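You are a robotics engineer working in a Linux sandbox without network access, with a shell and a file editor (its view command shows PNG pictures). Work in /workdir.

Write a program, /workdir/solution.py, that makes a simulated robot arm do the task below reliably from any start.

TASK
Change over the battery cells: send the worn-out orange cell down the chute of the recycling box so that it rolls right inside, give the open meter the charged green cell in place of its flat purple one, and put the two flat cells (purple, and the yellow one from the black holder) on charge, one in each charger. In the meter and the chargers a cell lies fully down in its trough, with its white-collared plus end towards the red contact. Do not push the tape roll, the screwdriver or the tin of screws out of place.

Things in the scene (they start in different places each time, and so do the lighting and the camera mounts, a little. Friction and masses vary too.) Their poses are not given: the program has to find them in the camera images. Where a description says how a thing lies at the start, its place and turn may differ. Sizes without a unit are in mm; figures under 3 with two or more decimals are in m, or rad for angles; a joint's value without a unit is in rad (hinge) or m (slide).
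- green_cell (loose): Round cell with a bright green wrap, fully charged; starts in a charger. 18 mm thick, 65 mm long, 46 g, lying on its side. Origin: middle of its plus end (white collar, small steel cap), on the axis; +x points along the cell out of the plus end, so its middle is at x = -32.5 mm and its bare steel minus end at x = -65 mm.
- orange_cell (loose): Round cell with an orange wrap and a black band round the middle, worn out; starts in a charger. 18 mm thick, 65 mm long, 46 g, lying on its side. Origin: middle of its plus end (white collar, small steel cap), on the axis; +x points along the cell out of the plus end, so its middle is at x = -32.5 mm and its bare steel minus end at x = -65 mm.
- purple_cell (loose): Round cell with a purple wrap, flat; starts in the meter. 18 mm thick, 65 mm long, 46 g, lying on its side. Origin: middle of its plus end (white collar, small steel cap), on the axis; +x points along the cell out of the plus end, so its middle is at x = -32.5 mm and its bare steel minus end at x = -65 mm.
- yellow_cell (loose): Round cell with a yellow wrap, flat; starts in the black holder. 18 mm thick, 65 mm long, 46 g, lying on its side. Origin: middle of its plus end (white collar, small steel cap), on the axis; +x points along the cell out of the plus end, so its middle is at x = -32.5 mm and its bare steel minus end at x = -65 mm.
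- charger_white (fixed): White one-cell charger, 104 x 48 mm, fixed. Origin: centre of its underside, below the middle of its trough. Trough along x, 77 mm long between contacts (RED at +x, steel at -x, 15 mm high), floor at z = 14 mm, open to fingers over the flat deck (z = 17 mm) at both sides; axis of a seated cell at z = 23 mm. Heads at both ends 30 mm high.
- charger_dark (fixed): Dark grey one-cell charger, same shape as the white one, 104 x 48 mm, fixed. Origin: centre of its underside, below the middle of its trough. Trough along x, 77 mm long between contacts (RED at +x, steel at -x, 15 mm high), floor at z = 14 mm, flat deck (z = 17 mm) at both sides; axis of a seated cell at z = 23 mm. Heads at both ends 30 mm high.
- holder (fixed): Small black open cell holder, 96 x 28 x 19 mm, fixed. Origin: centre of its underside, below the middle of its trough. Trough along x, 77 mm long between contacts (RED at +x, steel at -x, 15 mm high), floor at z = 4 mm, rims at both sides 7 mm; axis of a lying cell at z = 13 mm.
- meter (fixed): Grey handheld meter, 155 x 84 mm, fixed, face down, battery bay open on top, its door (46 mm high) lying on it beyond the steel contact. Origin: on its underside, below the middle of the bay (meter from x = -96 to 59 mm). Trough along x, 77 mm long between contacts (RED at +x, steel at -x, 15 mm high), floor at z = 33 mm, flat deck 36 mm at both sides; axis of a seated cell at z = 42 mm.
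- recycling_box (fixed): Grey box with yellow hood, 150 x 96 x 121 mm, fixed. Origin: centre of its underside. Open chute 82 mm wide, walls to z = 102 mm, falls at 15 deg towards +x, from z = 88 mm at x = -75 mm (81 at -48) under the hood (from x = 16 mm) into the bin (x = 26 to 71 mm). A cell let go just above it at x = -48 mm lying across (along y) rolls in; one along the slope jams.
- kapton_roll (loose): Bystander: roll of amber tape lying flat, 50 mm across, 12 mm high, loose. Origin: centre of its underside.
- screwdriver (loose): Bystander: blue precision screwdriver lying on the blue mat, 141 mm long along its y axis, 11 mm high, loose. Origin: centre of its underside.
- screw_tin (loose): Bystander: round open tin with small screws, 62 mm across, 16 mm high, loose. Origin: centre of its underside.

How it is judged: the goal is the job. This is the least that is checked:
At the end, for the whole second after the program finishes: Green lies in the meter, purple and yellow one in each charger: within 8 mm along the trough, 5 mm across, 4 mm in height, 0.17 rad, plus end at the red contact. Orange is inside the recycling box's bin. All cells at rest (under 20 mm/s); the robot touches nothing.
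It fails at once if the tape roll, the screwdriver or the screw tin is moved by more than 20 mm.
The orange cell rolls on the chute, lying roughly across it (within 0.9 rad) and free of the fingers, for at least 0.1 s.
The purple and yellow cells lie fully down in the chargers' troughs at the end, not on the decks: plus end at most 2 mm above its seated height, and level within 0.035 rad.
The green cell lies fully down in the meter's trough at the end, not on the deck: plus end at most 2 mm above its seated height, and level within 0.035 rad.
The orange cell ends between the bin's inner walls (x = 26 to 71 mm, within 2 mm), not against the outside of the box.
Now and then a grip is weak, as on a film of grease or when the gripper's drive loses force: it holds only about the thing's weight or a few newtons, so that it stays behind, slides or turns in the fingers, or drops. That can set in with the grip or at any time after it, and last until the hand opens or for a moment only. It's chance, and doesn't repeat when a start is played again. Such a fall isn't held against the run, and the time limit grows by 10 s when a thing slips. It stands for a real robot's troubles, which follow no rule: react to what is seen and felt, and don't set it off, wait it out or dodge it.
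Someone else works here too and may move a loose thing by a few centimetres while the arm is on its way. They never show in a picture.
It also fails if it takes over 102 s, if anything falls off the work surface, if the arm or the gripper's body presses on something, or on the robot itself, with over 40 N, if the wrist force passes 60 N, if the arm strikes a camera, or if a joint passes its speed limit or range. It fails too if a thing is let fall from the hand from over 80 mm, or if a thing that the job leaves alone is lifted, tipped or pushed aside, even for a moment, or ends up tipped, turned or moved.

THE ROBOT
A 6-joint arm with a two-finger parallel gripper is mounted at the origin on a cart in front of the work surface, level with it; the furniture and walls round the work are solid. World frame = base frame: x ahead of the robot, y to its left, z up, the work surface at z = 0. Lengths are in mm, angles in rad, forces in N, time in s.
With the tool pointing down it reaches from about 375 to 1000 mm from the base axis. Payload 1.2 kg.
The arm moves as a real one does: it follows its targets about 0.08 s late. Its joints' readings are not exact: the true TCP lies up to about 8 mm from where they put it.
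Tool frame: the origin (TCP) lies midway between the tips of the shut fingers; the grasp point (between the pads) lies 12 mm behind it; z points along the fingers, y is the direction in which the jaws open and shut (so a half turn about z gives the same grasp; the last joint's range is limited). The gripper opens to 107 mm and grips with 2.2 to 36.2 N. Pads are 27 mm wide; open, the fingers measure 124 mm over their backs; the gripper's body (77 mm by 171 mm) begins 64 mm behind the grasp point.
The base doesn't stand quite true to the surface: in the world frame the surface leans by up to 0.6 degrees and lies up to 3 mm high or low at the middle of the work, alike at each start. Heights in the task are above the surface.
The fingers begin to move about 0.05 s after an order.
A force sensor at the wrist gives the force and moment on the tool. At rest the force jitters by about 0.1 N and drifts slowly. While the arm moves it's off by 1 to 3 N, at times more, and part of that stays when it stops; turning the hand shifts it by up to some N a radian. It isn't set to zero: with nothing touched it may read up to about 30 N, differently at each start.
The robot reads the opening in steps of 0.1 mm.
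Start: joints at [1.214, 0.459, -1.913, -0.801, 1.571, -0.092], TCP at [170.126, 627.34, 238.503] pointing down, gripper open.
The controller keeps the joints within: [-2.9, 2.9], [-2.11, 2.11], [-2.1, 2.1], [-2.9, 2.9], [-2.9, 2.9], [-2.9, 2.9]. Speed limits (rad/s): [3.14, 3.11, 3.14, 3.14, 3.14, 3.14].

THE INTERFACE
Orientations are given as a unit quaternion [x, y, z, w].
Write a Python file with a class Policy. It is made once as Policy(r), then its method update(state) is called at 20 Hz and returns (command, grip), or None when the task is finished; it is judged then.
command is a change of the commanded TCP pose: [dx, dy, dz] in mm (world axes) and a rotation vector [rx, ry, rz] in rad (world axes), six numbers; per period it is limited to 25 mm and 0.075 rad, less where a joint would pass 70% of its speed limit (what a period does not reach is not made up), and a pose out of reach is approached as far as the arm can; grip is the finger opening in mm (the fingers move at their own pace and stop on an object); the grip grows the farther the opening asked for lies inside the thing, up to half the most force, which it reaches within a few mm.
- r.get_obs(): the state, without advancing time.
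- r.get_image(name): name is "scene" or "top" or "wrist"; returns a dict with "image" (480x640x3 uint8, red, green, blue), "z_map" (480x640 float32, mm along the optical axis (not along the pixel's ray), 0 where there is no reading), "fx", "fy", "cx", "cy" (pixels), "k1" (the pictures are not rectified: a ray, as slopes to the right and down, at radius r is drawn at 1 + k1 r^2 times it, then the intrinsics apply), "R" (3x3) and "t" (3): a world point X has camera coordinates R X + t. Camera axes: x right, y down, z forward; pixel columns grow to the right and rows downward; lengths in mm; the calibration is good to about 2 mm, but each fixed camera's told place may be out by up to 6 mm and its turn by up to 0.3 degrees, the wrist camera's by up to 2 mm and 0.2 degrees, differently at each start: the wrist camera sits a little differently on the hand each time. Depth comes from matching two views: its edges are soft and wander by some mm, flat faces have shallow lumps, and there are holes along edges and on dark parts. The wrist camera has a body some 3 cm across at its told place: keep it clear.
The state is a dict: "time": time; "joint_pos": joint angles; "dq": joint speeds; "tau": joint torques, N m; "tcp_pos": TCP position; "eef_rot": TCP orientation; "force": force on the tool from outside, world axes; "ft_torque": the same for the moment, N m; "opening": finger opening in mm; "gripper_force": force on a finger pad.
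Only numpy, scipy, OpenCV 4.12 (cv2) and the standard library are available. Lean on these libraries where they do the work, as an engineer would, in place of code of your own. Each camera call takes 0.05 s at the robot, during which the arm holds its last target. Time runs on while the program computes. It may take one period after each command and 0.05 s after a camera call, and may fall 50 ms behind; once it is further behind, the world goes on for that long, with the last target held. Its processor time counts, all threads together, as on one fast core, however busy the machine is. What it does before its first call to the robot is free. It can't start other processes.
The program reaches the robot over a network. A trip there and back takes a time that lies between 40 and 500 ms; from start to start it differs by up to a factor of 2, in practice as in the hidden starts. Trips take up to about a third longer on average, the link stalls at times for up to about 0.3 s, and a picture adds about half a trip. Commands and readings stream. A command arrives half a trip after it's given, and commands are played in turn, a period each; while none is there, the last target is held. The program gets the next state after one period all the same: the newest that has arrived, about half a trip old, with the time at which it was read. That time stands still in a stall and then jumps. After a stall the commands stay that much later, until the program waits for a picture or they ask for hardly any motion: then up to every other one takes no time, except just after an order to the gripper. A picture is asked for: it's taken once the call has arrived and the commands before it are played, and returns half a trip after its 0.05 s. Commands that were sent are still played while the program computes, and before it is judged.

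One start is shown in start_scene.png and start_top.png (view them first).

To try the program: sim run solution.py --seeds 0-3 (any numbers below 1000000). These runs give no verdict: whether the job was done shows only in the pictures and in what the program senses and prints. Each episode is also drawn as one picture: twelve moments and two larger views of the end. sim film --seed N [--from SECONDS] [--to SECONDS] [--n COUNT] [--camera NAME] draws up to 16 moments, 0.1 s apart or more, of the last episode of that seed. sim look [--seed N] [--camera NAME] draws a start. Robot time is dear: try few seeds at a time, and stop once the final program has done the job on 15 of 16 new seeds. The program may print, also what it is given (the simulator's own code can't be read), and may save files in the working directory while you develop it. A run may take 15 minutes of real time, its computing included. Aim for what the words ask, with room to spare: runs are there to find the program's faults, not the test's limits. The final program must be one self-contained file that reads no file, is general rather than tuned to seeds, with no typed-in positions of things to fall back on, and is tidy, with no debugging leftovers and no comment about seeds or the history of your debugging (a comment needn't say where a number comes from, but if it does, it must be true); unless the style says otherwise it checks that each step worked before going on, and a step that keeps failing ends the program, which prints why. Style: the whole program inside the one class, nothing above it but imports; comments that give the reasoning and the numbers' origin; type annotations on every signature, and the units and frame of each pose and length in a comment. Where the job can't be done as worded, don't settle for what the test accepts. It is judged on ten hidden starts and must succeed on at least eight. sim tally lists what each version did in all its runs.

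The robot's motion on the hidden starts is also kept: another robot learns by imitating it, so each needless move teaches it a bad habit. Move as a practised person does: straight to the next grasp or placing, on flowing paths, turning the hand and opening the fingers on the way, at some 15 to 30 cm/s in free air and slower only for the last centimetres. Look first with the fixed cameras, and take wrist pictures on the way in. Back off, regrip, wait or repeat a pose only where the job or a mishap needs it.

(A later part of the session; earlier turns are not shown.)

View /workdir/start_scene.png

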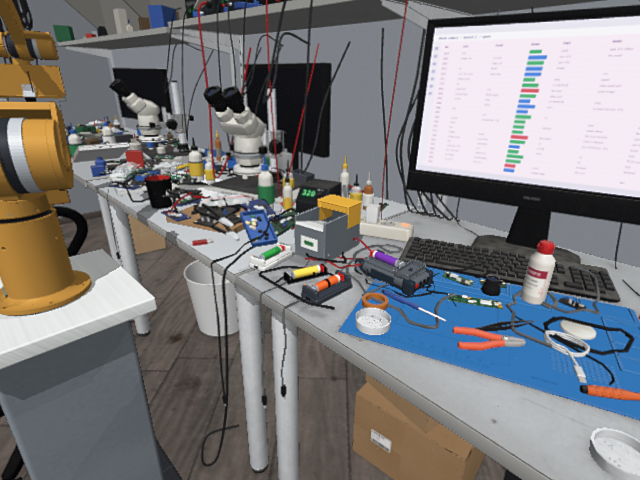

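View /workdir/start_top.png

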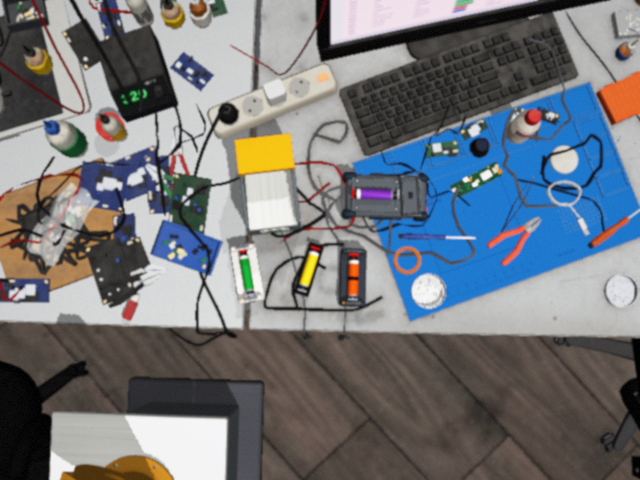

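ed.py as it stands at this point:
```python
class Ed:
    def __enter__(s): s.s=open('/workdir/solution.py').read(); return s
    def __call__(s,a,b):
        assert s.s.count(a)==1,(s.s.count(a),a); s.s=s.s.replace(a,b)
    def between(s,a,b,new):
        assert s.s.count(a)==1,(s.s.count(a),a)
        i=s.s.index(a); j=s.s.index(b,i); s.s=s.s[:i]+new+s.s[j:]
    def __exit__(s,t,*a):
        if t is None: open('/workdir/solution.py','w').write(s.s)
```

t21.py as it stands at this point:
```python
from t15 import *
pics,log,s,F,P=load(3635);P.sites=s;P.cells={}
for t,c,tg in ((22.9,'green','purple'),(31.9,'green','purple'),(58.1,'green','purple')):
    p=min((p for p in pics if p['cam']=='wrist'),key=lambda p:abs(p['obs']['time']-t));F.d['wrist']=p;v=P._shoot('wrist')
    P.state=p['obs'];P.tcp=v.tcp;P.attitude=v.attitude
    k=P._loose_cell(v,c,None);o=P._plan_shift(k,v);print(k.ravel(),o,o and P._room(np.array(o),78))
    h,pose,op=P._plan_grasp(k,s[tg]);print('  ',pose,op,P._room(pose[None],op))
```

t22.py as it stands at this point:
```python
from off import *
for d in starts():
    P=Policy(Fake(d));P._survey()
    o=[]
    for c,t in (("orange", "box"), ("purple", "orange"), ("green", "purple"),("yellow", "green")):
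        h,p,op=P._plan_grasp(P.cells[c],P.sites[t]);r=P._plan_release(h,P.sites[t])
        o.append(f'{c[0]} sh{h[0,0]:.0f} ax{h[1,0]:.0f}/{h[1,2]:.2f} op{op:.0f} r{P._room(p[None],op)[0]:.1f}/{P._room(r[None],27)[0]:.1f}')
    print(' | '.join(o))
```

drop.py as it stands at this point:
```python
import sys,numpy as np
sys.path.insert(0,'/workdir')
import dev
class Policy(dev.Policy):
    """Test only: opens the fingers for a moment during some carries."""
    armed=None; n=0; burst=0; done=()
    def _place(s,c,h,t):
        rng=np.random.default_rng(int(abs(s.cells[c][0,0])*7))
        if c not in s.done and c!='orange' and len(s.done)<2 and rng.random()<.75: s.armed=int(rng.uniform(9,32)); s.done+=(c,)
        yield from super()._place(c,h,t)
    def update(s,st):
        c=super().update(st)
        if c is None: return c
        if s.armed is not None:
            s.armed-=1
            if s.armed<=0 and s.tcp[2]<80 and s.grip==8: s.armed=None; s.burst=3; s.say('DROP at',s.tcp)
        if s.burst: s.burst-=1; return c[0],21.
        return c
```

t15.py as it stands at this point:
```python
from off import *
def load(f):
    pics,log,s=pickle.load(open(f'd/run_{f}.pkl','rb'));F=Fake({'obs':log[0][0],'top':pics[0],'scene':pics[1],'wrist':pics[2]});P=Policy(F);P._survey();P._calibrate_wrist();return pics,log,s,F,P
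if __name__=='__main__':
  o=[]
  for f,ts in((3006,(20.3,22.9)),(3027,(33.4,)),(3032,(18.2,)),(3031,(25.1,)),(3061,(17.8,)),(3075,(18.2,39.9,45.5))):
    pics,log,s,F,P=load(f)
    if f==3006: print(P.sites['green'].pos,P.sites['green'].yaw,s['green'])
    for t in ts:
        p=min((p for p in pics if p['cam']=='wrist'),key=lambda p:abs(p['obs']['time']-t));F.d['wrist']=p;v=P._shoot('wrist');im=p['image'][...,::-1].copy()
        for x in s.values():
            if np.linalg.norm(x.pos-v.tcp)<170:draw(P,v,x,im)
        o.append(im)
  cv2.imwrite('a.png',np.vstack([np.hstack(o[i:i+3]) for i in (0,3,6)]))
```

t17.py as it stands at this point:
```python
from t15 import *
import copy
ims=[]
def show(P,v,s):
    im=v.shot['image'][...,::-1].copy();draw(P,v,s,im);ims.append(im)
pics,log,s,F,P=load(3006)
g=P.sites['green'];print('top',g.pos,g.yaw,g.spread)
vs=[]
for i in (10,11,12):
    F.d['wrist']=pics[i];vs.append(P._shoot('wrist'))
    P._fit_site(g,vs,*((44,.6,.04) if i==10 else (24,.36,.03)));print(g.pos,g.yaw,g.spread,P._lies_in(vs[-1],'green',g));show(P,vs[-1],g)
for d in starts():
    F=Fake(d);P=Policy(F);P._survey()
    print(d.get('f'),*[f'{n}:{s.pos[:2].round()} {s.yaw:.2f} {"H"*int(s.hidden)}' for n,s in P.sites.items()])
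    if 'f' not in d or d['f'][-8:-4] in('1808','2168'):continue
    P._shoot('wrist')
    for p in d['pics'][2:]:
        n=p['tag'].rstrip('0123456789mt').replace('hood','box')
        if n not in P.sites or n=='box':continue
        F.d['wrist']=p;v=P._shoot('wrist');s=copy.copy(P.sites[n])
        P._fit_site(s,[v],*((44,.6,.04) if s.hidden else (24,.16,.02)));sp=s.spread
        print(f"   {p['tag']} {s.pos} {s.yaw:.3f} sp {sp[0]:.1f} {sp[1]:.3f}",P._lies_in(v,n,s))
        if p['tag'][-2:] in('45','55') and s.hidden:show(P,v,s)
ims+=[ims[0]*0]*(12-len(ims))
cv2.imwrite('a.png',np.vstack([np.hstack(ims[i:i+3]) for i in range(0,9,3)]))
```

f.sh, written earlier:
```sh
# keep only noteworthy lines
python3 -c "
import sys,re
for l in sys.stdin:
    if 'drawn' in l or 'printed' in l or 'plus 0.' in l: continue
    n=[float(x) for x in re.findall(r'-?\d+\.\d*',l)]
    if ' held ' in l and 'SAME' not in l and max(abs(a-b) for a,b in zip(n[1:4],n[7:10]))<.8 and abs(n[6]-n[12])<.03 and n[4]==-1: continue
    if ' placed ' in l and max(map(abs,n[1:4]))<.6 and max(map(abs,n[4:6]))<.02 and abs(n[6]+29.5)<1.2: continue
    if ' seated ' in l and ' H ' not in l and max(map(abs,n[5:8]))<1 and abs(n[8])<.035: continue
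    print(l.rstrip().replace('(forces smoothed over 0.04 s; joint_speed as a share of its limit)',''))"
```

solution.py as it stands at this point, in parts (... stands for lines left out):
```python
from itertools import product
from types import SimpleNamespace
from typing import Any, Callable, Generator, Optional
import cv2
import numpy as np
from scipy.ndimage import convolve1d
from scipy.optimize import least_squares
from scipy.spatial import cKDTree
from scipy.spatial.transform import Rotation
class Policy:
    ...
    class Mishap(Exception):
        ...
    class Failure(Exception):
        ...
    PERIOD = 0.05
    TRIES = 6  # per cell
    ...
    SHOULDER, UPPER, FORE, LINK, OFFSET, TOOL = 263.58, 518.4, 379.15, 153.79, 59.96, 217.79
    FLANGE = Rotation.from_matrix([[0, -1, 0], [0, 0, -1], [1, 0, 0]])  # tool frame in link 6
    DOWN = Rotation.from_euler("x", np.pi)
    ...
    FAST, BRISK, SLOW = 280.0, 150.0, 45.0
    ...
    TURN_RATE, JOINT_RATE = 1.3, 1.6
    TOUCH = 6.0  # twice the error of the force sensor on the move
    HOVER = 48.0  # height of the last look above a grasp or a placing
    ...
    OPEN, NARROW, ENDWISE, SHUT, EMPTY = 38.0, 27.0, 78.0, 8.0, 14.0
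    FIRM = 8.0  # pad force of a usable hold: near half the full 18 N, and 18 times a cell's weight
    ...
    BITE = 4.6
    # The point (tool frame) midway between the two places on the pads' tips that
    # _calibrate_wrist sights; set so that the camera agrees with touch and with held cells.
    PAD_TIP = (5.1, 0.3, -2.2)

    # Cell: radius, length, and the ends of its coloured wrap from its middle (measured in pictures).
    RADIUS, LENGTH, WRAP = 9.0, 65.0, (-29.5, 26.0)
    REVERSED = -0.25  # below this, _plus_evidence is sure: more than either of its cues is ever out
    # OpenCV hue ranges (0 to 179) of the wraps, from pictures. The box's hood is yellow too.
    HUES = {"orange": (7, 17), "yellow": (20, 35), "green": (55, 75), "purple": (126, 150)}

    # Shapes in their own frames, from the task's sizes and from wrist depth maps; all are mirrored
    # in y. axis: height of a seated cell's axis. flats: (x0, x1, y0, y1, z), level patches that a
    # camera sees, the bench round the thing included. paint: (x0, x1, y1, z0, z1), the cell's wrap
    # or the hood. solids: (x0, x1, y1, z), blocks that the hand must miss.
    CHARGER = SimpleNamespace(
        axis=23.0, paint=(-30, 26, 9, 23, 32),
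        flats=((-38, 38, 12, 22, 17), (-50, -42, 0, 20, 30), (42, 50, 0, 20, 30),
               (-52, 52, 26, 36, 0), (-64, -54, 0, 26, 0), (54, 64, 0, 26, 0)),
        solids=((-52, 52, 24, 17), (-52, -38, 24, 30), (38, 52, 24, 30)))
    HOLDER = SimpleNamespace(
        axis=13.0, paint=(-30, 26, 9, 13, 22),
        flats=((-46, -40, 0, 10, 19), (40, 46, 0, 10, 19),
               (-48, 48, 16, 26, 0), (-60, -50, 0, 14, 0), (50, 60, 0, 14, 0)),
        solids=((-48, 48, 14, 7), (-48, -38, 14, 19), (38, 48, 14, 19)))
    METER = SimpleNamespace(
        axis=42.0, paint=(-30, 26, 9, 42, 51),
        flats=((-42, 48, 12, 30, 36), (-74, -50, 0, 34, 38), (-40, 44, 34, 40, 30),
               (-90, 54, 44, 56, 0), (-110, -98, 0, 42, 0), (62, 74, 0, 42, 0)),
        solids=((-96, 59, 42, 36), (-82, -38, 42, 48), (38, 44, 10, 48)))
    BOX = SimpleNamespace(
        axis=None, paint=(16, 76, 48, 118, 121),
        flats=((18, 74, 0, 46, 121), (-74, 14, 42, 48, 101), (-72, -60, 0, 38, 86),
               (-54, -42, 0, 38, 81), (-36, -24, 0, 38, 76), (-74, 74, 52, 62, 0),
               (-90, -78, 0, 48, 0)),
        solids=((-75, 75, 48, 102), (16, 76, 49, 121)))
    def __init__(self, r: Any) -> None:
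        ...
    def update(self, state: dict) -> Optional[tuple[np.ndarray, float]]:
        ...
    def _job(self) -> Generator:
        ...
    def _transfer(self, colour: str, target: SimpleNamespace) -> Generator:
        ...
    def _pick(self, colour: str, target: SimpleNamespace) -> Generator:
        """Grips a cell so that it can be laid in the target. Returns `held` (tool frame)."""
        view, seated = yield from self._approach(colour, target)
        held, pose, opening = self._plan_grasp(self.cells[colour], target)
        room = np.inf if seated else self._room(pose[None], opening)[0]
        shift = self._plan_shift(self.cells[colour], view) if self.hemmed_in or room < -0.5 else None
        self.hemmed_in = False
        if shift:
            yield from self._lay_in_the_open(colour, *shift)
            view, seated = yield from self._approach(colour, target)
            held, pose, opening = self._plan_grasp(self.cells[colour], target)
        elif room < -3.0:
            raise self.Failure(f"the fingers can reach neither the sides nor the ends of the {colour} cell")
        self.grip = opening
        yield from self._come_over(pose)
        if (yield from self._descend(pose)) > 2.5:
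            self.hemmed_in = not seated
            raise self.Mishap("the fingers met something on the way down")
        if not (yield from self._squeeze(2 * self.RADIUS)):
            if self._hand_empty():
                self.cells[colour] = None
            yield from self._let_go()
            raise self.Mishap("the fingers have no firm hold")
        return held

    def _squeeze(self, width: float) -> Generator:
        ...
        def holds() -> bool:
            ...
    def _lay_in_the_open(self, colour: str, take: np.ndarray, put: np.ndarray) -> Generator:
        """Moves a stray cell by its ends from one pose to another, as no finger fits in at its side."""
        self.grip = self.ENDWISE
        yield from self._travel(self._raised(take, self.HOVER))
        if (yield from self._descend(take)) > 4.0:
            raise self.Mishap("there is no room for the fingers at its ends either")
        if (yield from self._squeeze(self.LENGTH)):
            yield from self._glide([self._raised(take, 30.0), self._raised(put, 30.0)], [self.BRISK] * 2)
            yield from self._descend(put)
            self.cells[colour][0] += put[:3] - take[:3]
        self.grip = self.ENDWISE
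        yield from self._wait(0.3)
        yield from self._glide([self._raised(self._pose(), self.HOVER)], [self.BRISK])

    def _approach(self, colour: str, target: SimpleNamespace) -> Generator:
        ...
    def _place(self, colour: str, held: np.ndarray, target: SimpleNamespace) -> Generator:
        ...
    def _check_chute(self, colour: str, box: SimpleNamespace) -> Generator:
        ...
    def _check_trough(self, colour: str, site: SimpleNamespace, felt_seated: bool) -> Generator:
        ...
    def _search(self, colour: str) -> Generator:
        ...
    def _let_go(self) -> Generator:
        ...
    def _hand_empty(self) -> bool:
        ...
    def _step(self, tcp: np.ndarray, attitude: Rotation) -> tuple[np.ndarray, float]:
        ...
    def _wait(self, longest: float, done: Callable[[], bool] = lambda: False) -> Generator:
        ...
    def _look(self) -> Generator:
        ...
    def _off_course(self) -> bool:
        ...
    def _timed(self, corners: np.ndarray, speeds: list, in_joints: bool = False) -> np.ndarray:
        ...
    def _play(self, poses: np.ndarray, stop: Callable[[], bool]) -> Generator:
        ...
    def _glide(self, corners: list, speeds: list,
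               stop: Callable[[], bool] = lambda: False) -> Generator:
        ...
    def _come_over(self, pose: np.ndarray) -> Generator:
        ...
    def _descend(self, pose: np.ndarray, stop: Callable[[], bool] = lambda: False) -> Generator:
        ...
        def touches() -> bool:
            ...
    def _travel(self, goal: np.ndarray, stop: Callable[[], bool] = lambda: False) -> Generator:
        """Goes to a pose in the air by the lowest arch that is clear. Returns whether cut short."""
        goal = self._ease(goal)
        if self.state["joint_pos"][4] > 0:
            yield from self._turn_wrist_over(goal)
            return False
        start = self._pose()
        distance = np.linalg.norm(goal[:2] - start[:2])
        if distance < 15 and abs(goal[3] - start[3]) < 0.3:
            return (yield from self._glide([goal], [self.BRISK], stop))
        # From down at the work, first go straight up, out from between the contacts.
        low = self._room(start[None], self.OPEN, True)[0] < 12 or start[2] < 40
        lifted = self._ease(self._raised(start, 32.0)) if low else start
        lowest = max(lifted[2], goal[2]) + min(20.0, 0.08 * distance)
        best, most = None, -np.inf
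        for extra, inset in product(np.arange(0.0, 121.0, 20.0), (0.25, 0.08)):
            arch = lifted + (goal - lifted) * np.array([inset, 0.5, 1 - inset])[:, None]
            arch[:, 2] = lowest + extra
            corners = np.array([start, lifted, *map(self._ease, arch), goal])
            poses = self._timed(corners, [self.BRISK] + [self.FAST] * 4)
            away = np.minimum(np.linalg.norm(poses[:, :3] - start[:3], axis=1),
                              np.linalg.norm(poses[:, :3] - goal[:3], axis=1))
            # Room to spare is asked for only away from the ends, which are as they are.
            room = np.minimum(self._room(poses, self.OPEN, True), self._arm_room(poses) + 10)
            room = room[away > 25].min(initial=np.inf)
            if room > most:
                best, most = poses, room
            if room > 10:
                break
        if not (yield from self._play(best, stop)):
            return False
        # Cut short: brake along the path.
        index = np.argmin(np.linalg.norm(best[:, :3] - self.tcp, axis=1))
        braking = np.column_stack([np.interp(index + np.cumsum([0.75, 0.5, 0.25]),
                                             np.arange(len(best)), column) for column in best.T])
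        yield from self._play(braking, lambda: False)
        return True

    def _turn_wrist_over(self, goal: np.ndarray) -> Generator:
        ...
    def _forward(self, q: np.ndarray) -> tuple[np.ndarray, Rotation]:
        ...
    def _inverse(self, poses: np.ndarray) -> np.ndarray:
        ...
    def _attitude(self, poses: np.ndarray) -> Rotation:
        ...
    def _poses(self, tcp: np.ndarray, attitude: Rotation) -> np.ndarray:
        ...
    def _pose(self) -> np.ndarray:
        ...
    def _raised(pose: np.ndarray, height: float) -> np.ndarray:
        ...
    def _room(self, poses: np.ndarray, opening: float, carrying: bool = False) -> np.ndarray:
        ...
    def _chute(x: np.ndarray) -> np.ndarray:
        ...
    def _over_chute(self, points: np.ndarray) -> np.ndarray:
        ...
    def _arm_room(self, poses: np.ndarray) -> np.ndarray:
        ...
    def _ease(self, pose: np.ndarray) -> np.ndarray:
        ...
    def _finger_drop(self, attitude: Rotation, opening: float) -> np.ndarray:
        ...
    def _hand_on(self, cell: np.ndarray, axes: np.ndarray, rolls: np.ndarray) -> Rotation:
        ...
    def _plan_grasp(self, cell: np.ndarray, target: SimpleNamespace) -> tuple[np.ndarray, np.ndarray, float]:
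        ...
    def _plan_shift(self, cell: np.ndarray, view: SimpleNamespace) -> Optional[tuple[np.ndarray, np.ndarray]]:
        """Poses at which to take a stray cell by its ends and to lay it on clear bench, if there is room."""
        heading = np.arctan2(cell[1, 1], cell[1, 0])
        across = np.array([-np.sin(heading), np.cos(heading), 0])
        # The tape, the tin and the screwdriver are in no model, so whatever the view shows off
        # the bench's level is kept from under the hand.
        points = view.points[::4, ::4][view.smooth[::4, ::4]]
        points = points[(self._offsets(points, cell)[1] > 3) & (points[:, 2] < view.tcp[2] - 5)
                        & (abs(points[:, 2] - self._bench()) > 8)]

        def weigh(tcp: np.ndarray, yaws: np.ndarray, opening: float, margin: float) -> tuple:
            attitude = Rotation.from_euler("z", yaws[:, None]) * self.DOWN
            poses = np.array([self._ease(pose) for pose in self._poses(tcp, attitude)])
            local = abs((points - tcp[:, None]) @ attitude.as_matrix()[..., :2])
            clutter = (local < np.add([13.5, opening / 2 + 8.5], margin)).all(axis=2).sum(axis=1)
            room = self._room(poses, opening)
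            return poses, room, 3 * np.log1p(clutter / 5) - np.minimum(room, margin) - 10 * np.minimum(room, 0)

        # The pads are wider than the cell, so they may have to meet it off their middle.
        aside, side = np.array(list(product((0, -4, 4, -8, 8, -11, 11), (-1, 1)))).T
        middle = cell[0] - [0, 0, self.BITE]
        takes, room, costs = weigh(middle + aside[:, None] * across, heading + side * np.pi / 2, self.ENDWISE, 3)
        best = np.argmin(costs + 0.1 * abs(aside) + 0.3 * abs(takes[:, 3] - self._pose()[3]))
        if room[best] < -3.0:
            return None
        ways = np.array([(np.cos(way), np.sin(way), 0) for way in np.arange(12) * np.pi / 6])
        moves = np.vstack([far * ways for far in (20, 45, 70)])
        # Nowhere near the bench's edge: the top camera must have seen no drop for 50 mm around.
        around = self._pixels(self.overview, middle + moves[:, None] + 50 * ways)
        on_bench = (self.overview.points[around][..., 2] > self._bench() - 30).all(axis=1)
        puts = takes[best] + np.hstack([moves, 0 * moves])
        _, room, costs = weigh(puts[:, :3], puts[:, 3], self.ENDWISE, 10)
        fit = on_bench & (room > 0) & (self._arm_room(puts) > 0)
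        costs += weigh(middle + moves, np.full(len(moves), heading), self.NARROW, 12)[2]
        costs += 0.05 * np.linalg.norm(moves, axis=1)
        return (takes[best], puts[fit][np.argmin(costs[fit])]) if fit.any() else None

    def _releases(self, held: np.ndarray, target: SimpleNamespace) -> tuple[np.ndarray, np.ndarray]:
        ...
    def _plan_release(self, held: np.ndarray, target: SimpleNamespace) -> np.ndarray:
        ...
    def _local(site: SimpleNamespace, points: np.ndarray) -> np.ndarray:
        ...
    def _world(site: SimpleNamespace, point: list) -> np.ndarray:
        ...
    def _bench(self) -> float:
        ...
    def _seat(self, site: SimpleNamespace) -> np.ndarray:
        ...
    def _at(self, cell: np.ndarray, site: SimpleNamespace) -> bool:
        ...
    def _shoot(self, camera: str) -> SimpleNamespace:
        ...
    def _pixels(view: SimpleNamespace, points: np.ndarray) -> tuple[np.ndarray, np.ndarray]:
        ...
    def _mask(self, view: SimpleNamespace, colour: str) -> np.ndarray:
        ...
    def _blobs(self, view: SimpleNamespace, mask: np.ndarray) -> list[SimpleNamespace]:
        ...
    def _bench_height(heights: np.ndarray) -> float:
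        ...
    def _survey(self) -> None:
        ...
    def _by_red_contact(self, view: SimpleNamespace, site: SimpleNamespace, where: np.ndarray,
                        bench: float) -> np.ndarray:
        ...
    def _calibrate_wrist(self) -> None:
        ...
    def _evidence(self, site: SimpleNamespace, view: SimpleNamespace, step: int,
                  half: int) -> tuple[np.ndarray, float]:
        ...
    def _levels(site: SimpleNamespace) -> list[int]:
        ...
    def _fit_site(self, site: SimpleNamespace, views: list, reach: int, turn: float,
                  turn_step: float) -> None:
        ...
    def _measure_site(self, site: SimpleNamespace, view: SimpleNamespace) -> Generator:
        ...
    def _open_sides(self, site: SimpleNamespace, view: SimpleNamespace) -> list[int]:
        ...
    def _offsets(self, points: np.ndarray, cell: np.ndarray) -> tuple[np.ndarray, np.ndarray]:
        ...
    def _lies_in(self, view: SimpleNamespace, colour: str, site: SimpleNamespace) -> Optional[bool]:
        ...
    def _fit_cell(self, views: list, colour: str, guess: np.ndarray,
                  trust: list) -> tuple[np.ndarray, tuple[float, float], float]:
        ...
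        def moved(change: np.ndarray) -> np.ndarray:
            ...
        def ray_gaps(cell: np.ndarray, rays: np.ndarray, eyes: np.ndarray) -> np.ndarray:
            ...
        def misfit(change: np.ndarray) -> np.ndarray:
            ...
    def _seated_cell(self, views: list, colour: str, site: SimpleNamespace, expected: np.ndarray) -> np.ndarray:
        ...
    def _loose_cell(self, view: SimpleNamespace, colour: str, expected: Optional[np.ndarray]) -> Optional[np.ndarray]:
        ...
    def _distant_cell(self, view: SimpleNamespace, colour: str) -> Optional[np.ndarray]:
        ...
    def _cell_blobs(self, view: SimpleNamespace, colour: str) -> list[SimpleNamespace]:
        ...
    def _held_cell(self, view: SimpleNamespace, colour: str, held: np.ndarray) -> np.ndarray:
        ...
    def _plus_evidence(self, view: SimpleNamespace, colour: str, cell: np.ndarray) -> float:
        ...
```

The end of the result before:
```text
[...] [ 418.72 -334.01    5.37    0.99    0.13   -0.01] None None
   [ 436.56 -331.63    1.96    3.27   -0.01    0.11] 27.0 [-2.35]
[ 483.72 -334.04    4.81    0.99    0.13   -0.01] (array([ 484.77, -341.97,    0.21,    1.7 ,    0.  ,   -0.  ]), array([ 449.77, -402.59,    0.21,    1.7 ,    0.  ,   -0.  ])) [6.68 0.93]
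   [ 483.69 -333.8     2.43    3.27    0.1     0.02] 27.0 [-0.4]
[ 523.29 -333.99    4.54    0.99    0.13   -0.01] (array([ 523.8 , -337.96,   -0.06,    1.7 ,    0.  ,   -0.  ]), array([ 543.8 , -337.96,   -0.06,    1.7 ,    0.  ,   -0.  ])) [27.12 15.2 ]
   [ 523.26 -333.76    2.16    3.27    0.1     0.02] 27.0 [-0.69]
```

```bash
cd /workdir && python3 - <<'E'
from ed import Ed
with Ed() as rep:
    rep("for far in (20, 45, 70)]","for far in (20, 45, 70, 100)]")
    rep('''            yield from self._glide([self._raised(take, 30.0), self._raised(put, 30.0)], [self.BRISK] * 2)
''','''            yield from self._travel(self._raised(put, 30.0))
''')
    rep('''        low = self._room(start[None], self.OPEN, True)[0]''','''        width = max(self.OPEN, self.grip, self.state["opening"])
        low = self._room(start[None], width, True)[0]''')
    rep("self._room(poses, self.OPEN, True), self._arm_room(poses) + 10)","self._room(poses, width, True), self._arm_room(poses) + 10)")
E
python3 t21.py; python3 t22.py | sort | uniq -c; sim run drop.py --seeds 127,129,131 > o1.txt; bash f.sh < o1.txt | grep -v plus
```

```text
[ 418.72 -334.01    5.37    0.99    0.13   -0.01] (array([ 418.19, -330.04,    0.77,    4.84,   -0.  ,    0.  ]), array([ 418.19, -430.04,    0.77,    4.84,   -0.  ,    0.  ])) [-0.35 21.42]
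   [ 436.56 -331.63    1.96    3.27   -0.01    0.11] 27.0 [-2.35]
[ 483.72 -334.04    4.81    0.99    0.13   -0.01] (array([ 484.77, -341.97,    0.21,    1.7 ,    0.  ,   -0.  ]), array([ 434.77, -428.57,    0.21,    1.7 ,    0.  ,   -0.  ])) [ 6.68 22.29]
   [ 483.69 -333.8     2.43    3.27    0.1     0.02] 27.0 [-0.4]
[ 523.29 -333.99    4.54    0.99    0.13   -0.01] (array([ 523.8 , -337.96,   -0.06,    1.7 ,    0.  ,   -0.  ]), array([ 543.8 , -337.96,   -0.06,    1.7 ,    0.  ,   -0.  ])) [27.12 15.2 ]
   [ 523.26 -333.76    2.16    3.27    0.1     0.02] 27.0 [-0.69]
     18 o sh0 ax-1/0.00 op38 r1.1/3.0 | p sh0 ax-1/0.00 op38 r1.1/1.7 | g sh0 ax-1/0.00 op38 r1.1/1.7 | y sh0 ax-1/0.00 op38 r4.7/1.7
seed 127: ran (43.77 s, 0.52 s of it while the program computed)
  peaks : {'wrist_N': 5.34, 'joint_speed': 0.45}
    27.2 DROP at [ 384.83 -256.08   69.65]
    27.7 s, yellow cell: it slipped out of the fingers; trying again.
    28.2 loose yellow [ 363.2  -243.92    5.97    0.9     0.43   -0.01]
    29.0 loose yellow [ 367.07 -254.6     6.02    0.92    0.4    -0.01]
    29.8 loose yellow [ 368.14 -254.61    5.99    0.91    0.4    -0.01]
    29.8 shift (array([ 364.91, -247.29,    1.39,    1.99,    0.  ,   -0.  ]), array([ 364.91, -147.29,    1.39,    1.99,    0.  ,   -0.  ]))
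    37.3 loose yellow [ 366.7  -152.76    6.15    0.92    0.4    -0.01]
    37.7 loose yellow [ 366.93 -152.5     6.2     0.92    0.39   -0.  ]
    38.8 down [ 366.93 -152.5     2.95    3.54   -0.04    0.1 ] left 0.0 dF [-0.28  0.24  0.26] room [0.08] [50.04]
    41.3 down [ 383.44 -291.88   17.44    3.33   -0.02    0.1 ] left 0.0 dF [-0.16  0.8   0.31] room [1.98] [101.27]
    All four cells are in place after 42.4 s.
    pid 3996 mount [ 0.62  1.41 -0.97] top [ -5.67  -5.83 -12.63]
seed 129: ran (43.71 s, 0.4 s of it while the program computed)
  peaks : {'wrist_N': 1.3, 'joint_speed': 0.46}
    16.1 DROP at [ 418.41 -375.92   72.15]
    16.6 s, purple cell: it slipped out of the fingers; trying again.
    17.1 loose purple [ 391.19 -366.6    18.99    0.98   -0.18   -0.01]
    25.5 DROP at [ 547.09 -421.81   79.99]
    26.0 down [ 546.93 -422.12   32.87    4.58    0.     -0.  ] left 17.4 dF [0.92 0.6  1.07] room [1.92] [29.43]
    27.4 loose green [ 624.56 -441.55    6.34   -0.14    0.99    0.  ]
    27.4 s, green cell: it is not down in the trough; trying again.
    28.4 loose green None
    28.4 s, green cell: it is not where it was; trying again.
    29.0 loose green None
    29.0 distant None
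    29.0 distant None
    30.5 loose green [ 624.46 -440.62    6.32   -0.14    0.99    0.  ]
    31.8 loose green None
    31.8 s, green cell: it is not where it was; trying again.
    32.4 loose green None
    32.4 distant None
    32.4 distant None
    34.0 loose green [ 625.31 -440.63    6.29   -0.16    0.99   -0.  ]
    35.3 loose green None
    35.3 s, green cell: it is not where it was; trying again.
    35.9 loose green None
    35.9 distant None
    35.9 distant None
    37.4 loose green [ 624.58 -440.78    6.16   -0.14    0.99    0.  ]
    38.7 loose green None
    38.7 s, green cell: it is not where it was; trying again.
    39.4 loose green None
    39.4 distant None
    39.4 distant None
    40.9 loose green [ 625.23 -440.41    6.2    -0.16    0.99    0.01]
    42.2 loose green None
    42.2 s, green cell: it is not where it was; trying again.
    Stopped at 42.2 s: the green cell was not in place after 6 tries.
    pid 3995 mount [ 0.77  1.6  -0.51] top [-2.36 -0.59 -8.37]
seed 131: ran (44.94 s, 0.94 s of it while the program computed)
  peaks : {'wrist_N': 16.71, 'joint_speed': 0.47}
    14.9 DROP at [ 543.5  -417.19   79.5 ]
    15.4 s, purple cell: it slipped out of the fingers; trying again.
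    15.9 loose purple [ 476.38 -402.32    6.07    0.24    0.97   -0.05]
    17.0 loose purple [ 476.48 -402.41    5.86    0.24    0.97   -0.06]
    18.1 down [ 476.48 -402.41    1.26    4.47   -0.05    0.01] left 0.0 dF [ 0.03 -0.36  0.53] room [1.47] [88.06]
    25.6 DROP at [ 554.65 -435.82   79.91]
    26.1 down [ 554.51 -436.11   32.68    4.52    0.     -0.  ] left 17.4 dF [-0.24  0.07  0.54] room [1.79] [17.17]
    27.5 loose green [ 629.95 -448.26    6.27   -0.2     0.98    0.  ]
    27.5 s, green cell: it is not down in the trough; trying again.
    28.5 loose green [ 629.31 -446.51    5.98   -0.2     0.98    0.  ]
    29.6 down [ 629.31 -446.51    5.58    4.92   -0.31   -0.07] left 3.6 dF [-0.75 -0.1   0.6 ] room [1.49] [28.14]
    29.6 s, green cell: the fingers met something on the way down; trying again.
    30.1 loose green [ 629.23 -446.72    6.03   -0.21    0.98   -0.  ]
    30.1 shift (array([ 637.06, -445.06,    1.43,    3.35,   -0.14,   -0.2 ]), array([ 672.06, -384.44,    1.43,    3.35,   -0.14,   -0.2 ]))
    32.9 down [ 637.06 -445.06    1.43    3.35   -0.14   -0.2 ] left 10.4 dF [-0.36  0.48  0.38] room [10.94] [26.1]
    32.9 s, green cell: there is no room for the fingers at its ends either; trying again.
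    34.8 loose green [ 630.71 -455.23    6.07   -0.21    0.98    0.01]
    35.2 loose green [ 631.45 -457.49    5.94   -0.23    0.97    0.01]
    35.6 loose green [ 631.31 -457.54    6.02   -0.21    0.98    0.  ]
    36.8 down [ 631.31 -457.54    5.62    4.93   -0.31   -0.07] left 3.6 dF [0.21 0.33 0.5 ] room [5.46] [16.59]
    36.8 s, green cell: the fingers met something on the way down; trying again.
    37.3 loose green [ 631.06 -455.95    6.     -0.21    0.98    0.  ]
    37.3 shift (array([ 634.97, -455.12,    1.4 ,    3.35,   -0.14,   -0.2 ]), array([ 634.97, -385.12,    1.4 ,    3.35,   -0.14,   -0.2 ]))
    40.0 down [ 634.97 -455.12    1.4     3.35   -0.14   -0.2 ] left 10.4 dF [-0.08  0.46  0.55] room [10.89] [17.85]
    40.0 s, green cell: there is no room for the fingers at its ends either; trying again.
    41.9 loose green [ 633.2  -466.13    6.05   -0.21    0.98    0.  ]
    42.3 loose green [ 633.35 -466.46    5.97   -0.22    0.97    0.  ]
    43.6 down [ 633.35 -466.46    5.58    4.94   -0.31   -0.07] left 3.3 dF [-0.02  0.14  0.05] room [9.04] [3.38]
    43.6 s, green cell: the fingers met something on the way down; trying again.
    Stopped at 43.6 s: the green cell was not in place after 6 tries.
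    pid 3997 mount [-1.01  1.51 -0.35] top [-2.65 -0.9   0.84]
3 run
```

```bash
cd /workdir && cat > t25.py <<'E'
from t15 import *
pics,log,s,F,P=load(3995);P.sites=s;P.top_error=np.array([-2.36,-0.59,-8.37])
p=min((p for p in pics if p['cam']=='wrist'),key=lambda p:abs(p['obs']['time']-28.4));F.d['wrist']=p;v=P._shoot('wrist')
m=P._mask(v,'green');print(m.sum(),(m&v.smooth).sum())
for b in P._blobs(v,m):print(len(b.points),b.middle,b.width,b.length,b.vividness)
print(len(P._cell_blobs(v,'green')))
r,c=P._pixels(v,np.array([624.5,-441,14]));print(v.hsv[r,c],v.shot['z_map'][r,c])
cv2.imwrite('a.png',np.hstack([p['image'][...,::-1],np.dstack([m*255,v.smooth*128,(p['z_map']>0)*128]).astype(np.uint8)]))
E
python3 t25.py
```

```text
114 78
0
[ 78 184 176] 209.90004
```

```bash
cd /workdir && cat >> t25.py <<'E'
pts=np.array([[624.5-.14*a+b,-441+a,14] for a in range(-24,24,2) for b in (-5,0,5)])
h=v.hsv[P._pixels(v,pts)];print(np.percentile(h,[5,50,95],axis=0),p['obs']['time'],v.tcp)
E
python3 t25.py
```

View /workdir/a.png

```text
114 78
0
[ 78 184 176] 209.90004
[[ 77.   176.   161.  ]
 [ 80.   185.5  164.  ]
 [ 83.   196.45 178.  ]] 28.4833 [ 624.48 -440.2    54.73]
```

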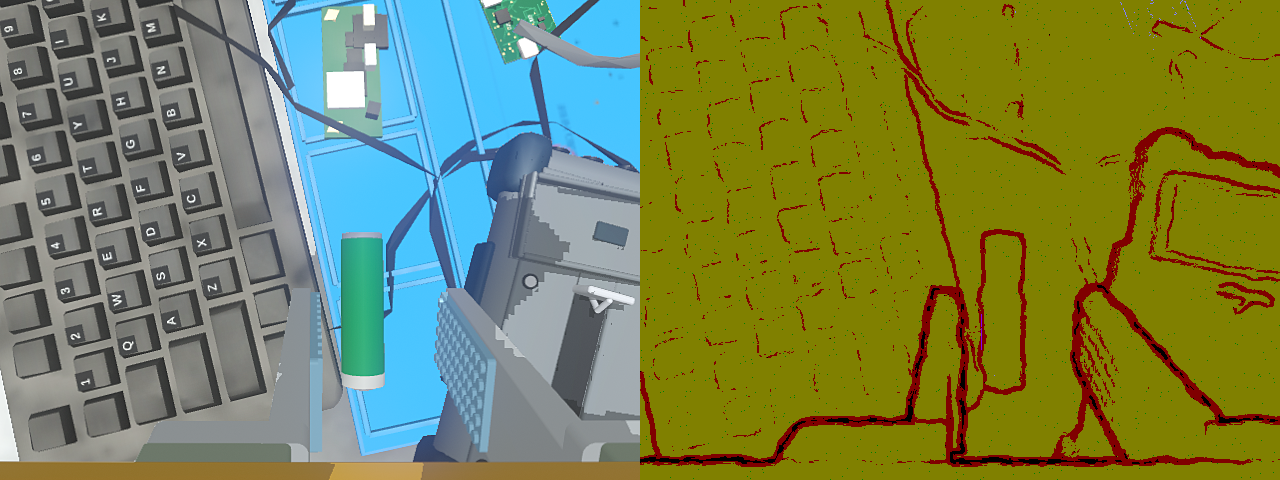

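```bash
cd /workdir && cat > t26.py <<'E'
from t15 import *
R={c:[] for c in Policy.HUES}
for f in sorted(glob.glob('d/run_*')):
    try: pics,log,s,F,P=load(f[6:-4])
    except Exception as e: continue
    for p in pics[3:]:
        if p['cam']!='wrist':continue
        F.d['wrist']=p;v=P._shoot('wrist')
        pts=v.points[::2,::2].reshape(-1,3);hsv=v.hsv[::2,::2].reshape(-1,3)
        cs=[P._seat(x) for x in s.values() if x.shape.axis and np.linalg.norm(x.pos-v.tcp)<100]+[v.attitude.apply([[0,0,-4.6],[-1,0,0]])+[v.tcp,np.zeros(3)]]
        for k in cs:
            a,o=P._offsets(pts,k);m=(abs(a)<21)&(abs(a)>9)&(abs(o)<1.2)&(pts[:,2]>k[0,2]+6)
            if m.sum()<100:continue
            h=hsv[m];med=np.median(h,0)
            for c,(lo,hi) in Policy.HUES.items():
                if lo-(12 if lo>50 else 2)<=med[0]<=hi+(12 if lo>18 else 1) and med[1]>60: R[c].append(np.r_[np.percentile(h[:,0],[10,90]),np.percentile(h[:,1],10),np.percentile(h[:,2],10)])
for c,r in R.items():
    r=np.array(r);print(c,Policy.HUES[c],len(r),'hue lo',np.sort(r[:,0])[:6],'hi',np.sort(r[:,1])[-6:],'S',np.sort(r[:,2])[:6],'V',np.sort(r[:,3])[:4])
E
python3 t26.py
```

```text
orange (7, 17) 34 hue lo [ 9.  9. 10. 11. 11. 11.] hi [16. 16. 16. 16. 16. 17.] S [170.  178.  189.  194.  200.  212.9] V [128. 130. 131. 134.]
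yellow (20, 35) 56 hue lo [26. 26. 26. 26. 26. 26.] hi [29. 30. 30. 30. 30. 45.] S [  5. 172. 172. 174. 175. 177.] V [105.  106.  115.  130.5]
green (55, 75) 52 hue lo [64. 65. 65. 66. 66. 68.] hi [70. 70. 71. 71. 71. 71.] S [107.  112.5 131.9 142.7 145.  171.7] V [ 81.  99. 104. 104.]
purple (126, 150) 71 hue lo [ 45.  45. 134. 136. 136. 136.] hi [139.  139.  139.  139.  139.5 140. ] S [  8.   8. 121. 123. 123. 127.] V [ 88.  88.  99. 100.]
```

```bash
cd /workdir && python3 - <<'E'
from ed import Ed
with Ed() as rep:
    rep('''    # OpenCV hue ranges (0 to 179) of the wraps, from pictures. The box's hood is yellow too.
    HUES = {"orange": (7, 17), "yellow": (20, 35), "green": (55, 75), "purple": (126, 150)}''','''    # OpenCV hue ranges (0 to 179) of the wraps, from pictures; glare from the blue mat turns green
    # as far as 83. The box's hood is yellow too.
    HUES = {"orange": (7, 18), "yellow": (20, 37), "green": (55, 87), "purple": (124, 150)}''')
    rep('''        if (yield from self._descend(pose)) > 2.5:
''','''        # Stopped a little short, the fingertips still reach below the cell's axis.
        if (yield from self._descend(pose)) > (2.5 if seated else 4.0):
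''')
E
python3 t25.py | head -4; python3 t17.py > after2.txt; python3 - <<'E'
import re
for a,b in zip(open('after.txt'),open('after2.txt')):
    x,y=([float(v) for v in re.findall(r'-?\d+\.\d*',l)] for l in (a,b))
    if len(x)!=len(y) or max(abs(p-q) for p,q in zip(x,y))>1.1 or a.count('H')!=b.count('H') or a.count('True')!=b.count('True'): print(a,b)
E
sim run dev.py --seeds 7,46,56,132,133,134 > o2.txt; bash f.sh < o2.txt
```

```text
7307 6528
1562 [ 572.68 -579.4    -1.13] 22.324916305786722 30.513285870343495 0.7885756093272652
4966 [ 625.75 -442.46   14.19] 14.699226172840495 55.35913827946979 1.7628059920163102
1
seed 7: ran (35.46 s, 0.36 s of it while the program computed)
  peaks : {'wrist_N': 1.49, 'joint_speed': 0.5}
    21.0 seated green [518.2  -93.36  18.52] -0.14 d [0.34 0.48 0.01] -0.00 [3.06 0.04] H 2
    33.3 placed yellow [ 0.    1.22 -0.89] yaw 0.032 pitch -0.032 [-27.5 -12.9]
    All four cells are in place after 34.1 s.
    pid 4154 mount [0.09 1.27 0.7 ] top [-8.77 -1.61  3.38]
seed 46: ran (40.3 s, 0.96 s of it while the program computed)
  peaks : {'wrist_N': 2.19, 'joint_speed': 0.46}
    13.2 s, orange cell: it has jammed on the chute; trying again.
    13.7 loose orange None
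    13.7 distant None
    13.7 distant None
    14.6 loose orange None
    14.6 distant None
    14.6 distant None
    16.0 loose orange None
    16.0 distant None
    16.0 distant None
    26.2 seated green [ 510.12 -105.89   18.81] 0.05 d [ 0.   -0.03  0.01] 0.00 [2.27 0.03] H 2
    All four cells are in place after 39.0 s.
    pid 4152 mount [-1.49  0.9   0.4 ] top [-7.9   2.11  7.76]
seed 56: ran (41.53 s, 0.32 s of it while the program computed)
  peaks : {'wrist_N': 7.63, 'joint_speed': 0.5}
    13.0 s, orange cell: it has jammed on the chute; trying again.
    13.5 loose orange None
    13.5 distant None
    13.5 distant None
    14.5 loose orange None
    14.5 distant None
    14.5 distant None
    15.8 loose orange None
    15.8 distant None
    15.8 distant None
    26.4 seated green [516.92 -97.78  18.97] -0.03 d [ 1.66 -0.11  0.03] 0.00 [3.48 0.04] H 2
    31.4 held [ 0.   0.  -4.6 -1.   0.   0. ] -> [ 1.37 -0.11 -6.04 -1.   -0.   -0.05]
    32.6 down [ 555.04 -444.04   32.49    4.87   -0.05   -0.01] left 0.0 dF [ 0.25 -0.24  0.93] room [0.7] [25.88]
    39.2 down [516.63 -97.71  15.29   3.11  -0.    -0.01] left 1.5 dF [-0.2  -0.21  1.2 ] room [1.91] [119.9]
    39.4 placed yellow [ 0.    2.91 -0.96] yaw 0.112 pitch -0.034 [-30.42 -12.5 ]
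    All four cells are in place after 40.2 s.
    pid 4153 mount [-1.24  0.11 -0.64] top [-7.01  3.45 -9.06]
seed 132: ran (32.44 s, 0.29 s of it while the program computed)
  peaks : {'wrist_N': 1.32, 'joint_speed': 0.44}
    14.2 s, purple cell: it slipped out of the fingers; trying again.
    All four cells are in place after 31.1 s.
    pid 4151 mount [-0.13  0.03  0.83] top [-8.79  2.26 -0.42]
seed 133: ran (31.67 s, 0.72 s of it while the program computed)
  peaks : {'wrist_N': 1.45, 'joint_speed': 0.46}
    29.2 down [ 398.2  -379.82   15.23    3.16    0.     -0.01] left 0.0 dF [0.12 0.83 0.54] room [1.86] [116.13]
    All four cells are in place after 30.3 s.
    pid 4194 mount [-1.49  0.75  0.84] top [-9.02 -4.81 -3.28]
seed 134: ran (37.3 s, 0.19 s of it while the program computed)
  peaks : {'wrist_N': 1.25, 'joint_speed': 0.4}
    12.9 s, orange cell: it has jammed on the chute; trying again.
    13.4 loose orange None
    13.4 distant None
    13.4 distant None
    14.4 loose orange None
    14.4 distant None
    14.4 distant None
    15.9 loose orange None
    15.9 distant None
    15.9 distant None
    All four cells are in place after 35.9 s.
    pid 4202 mount [-1.04  2.11 -0.71] top [-5.55  6.34  6.5 ]
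6 run
```

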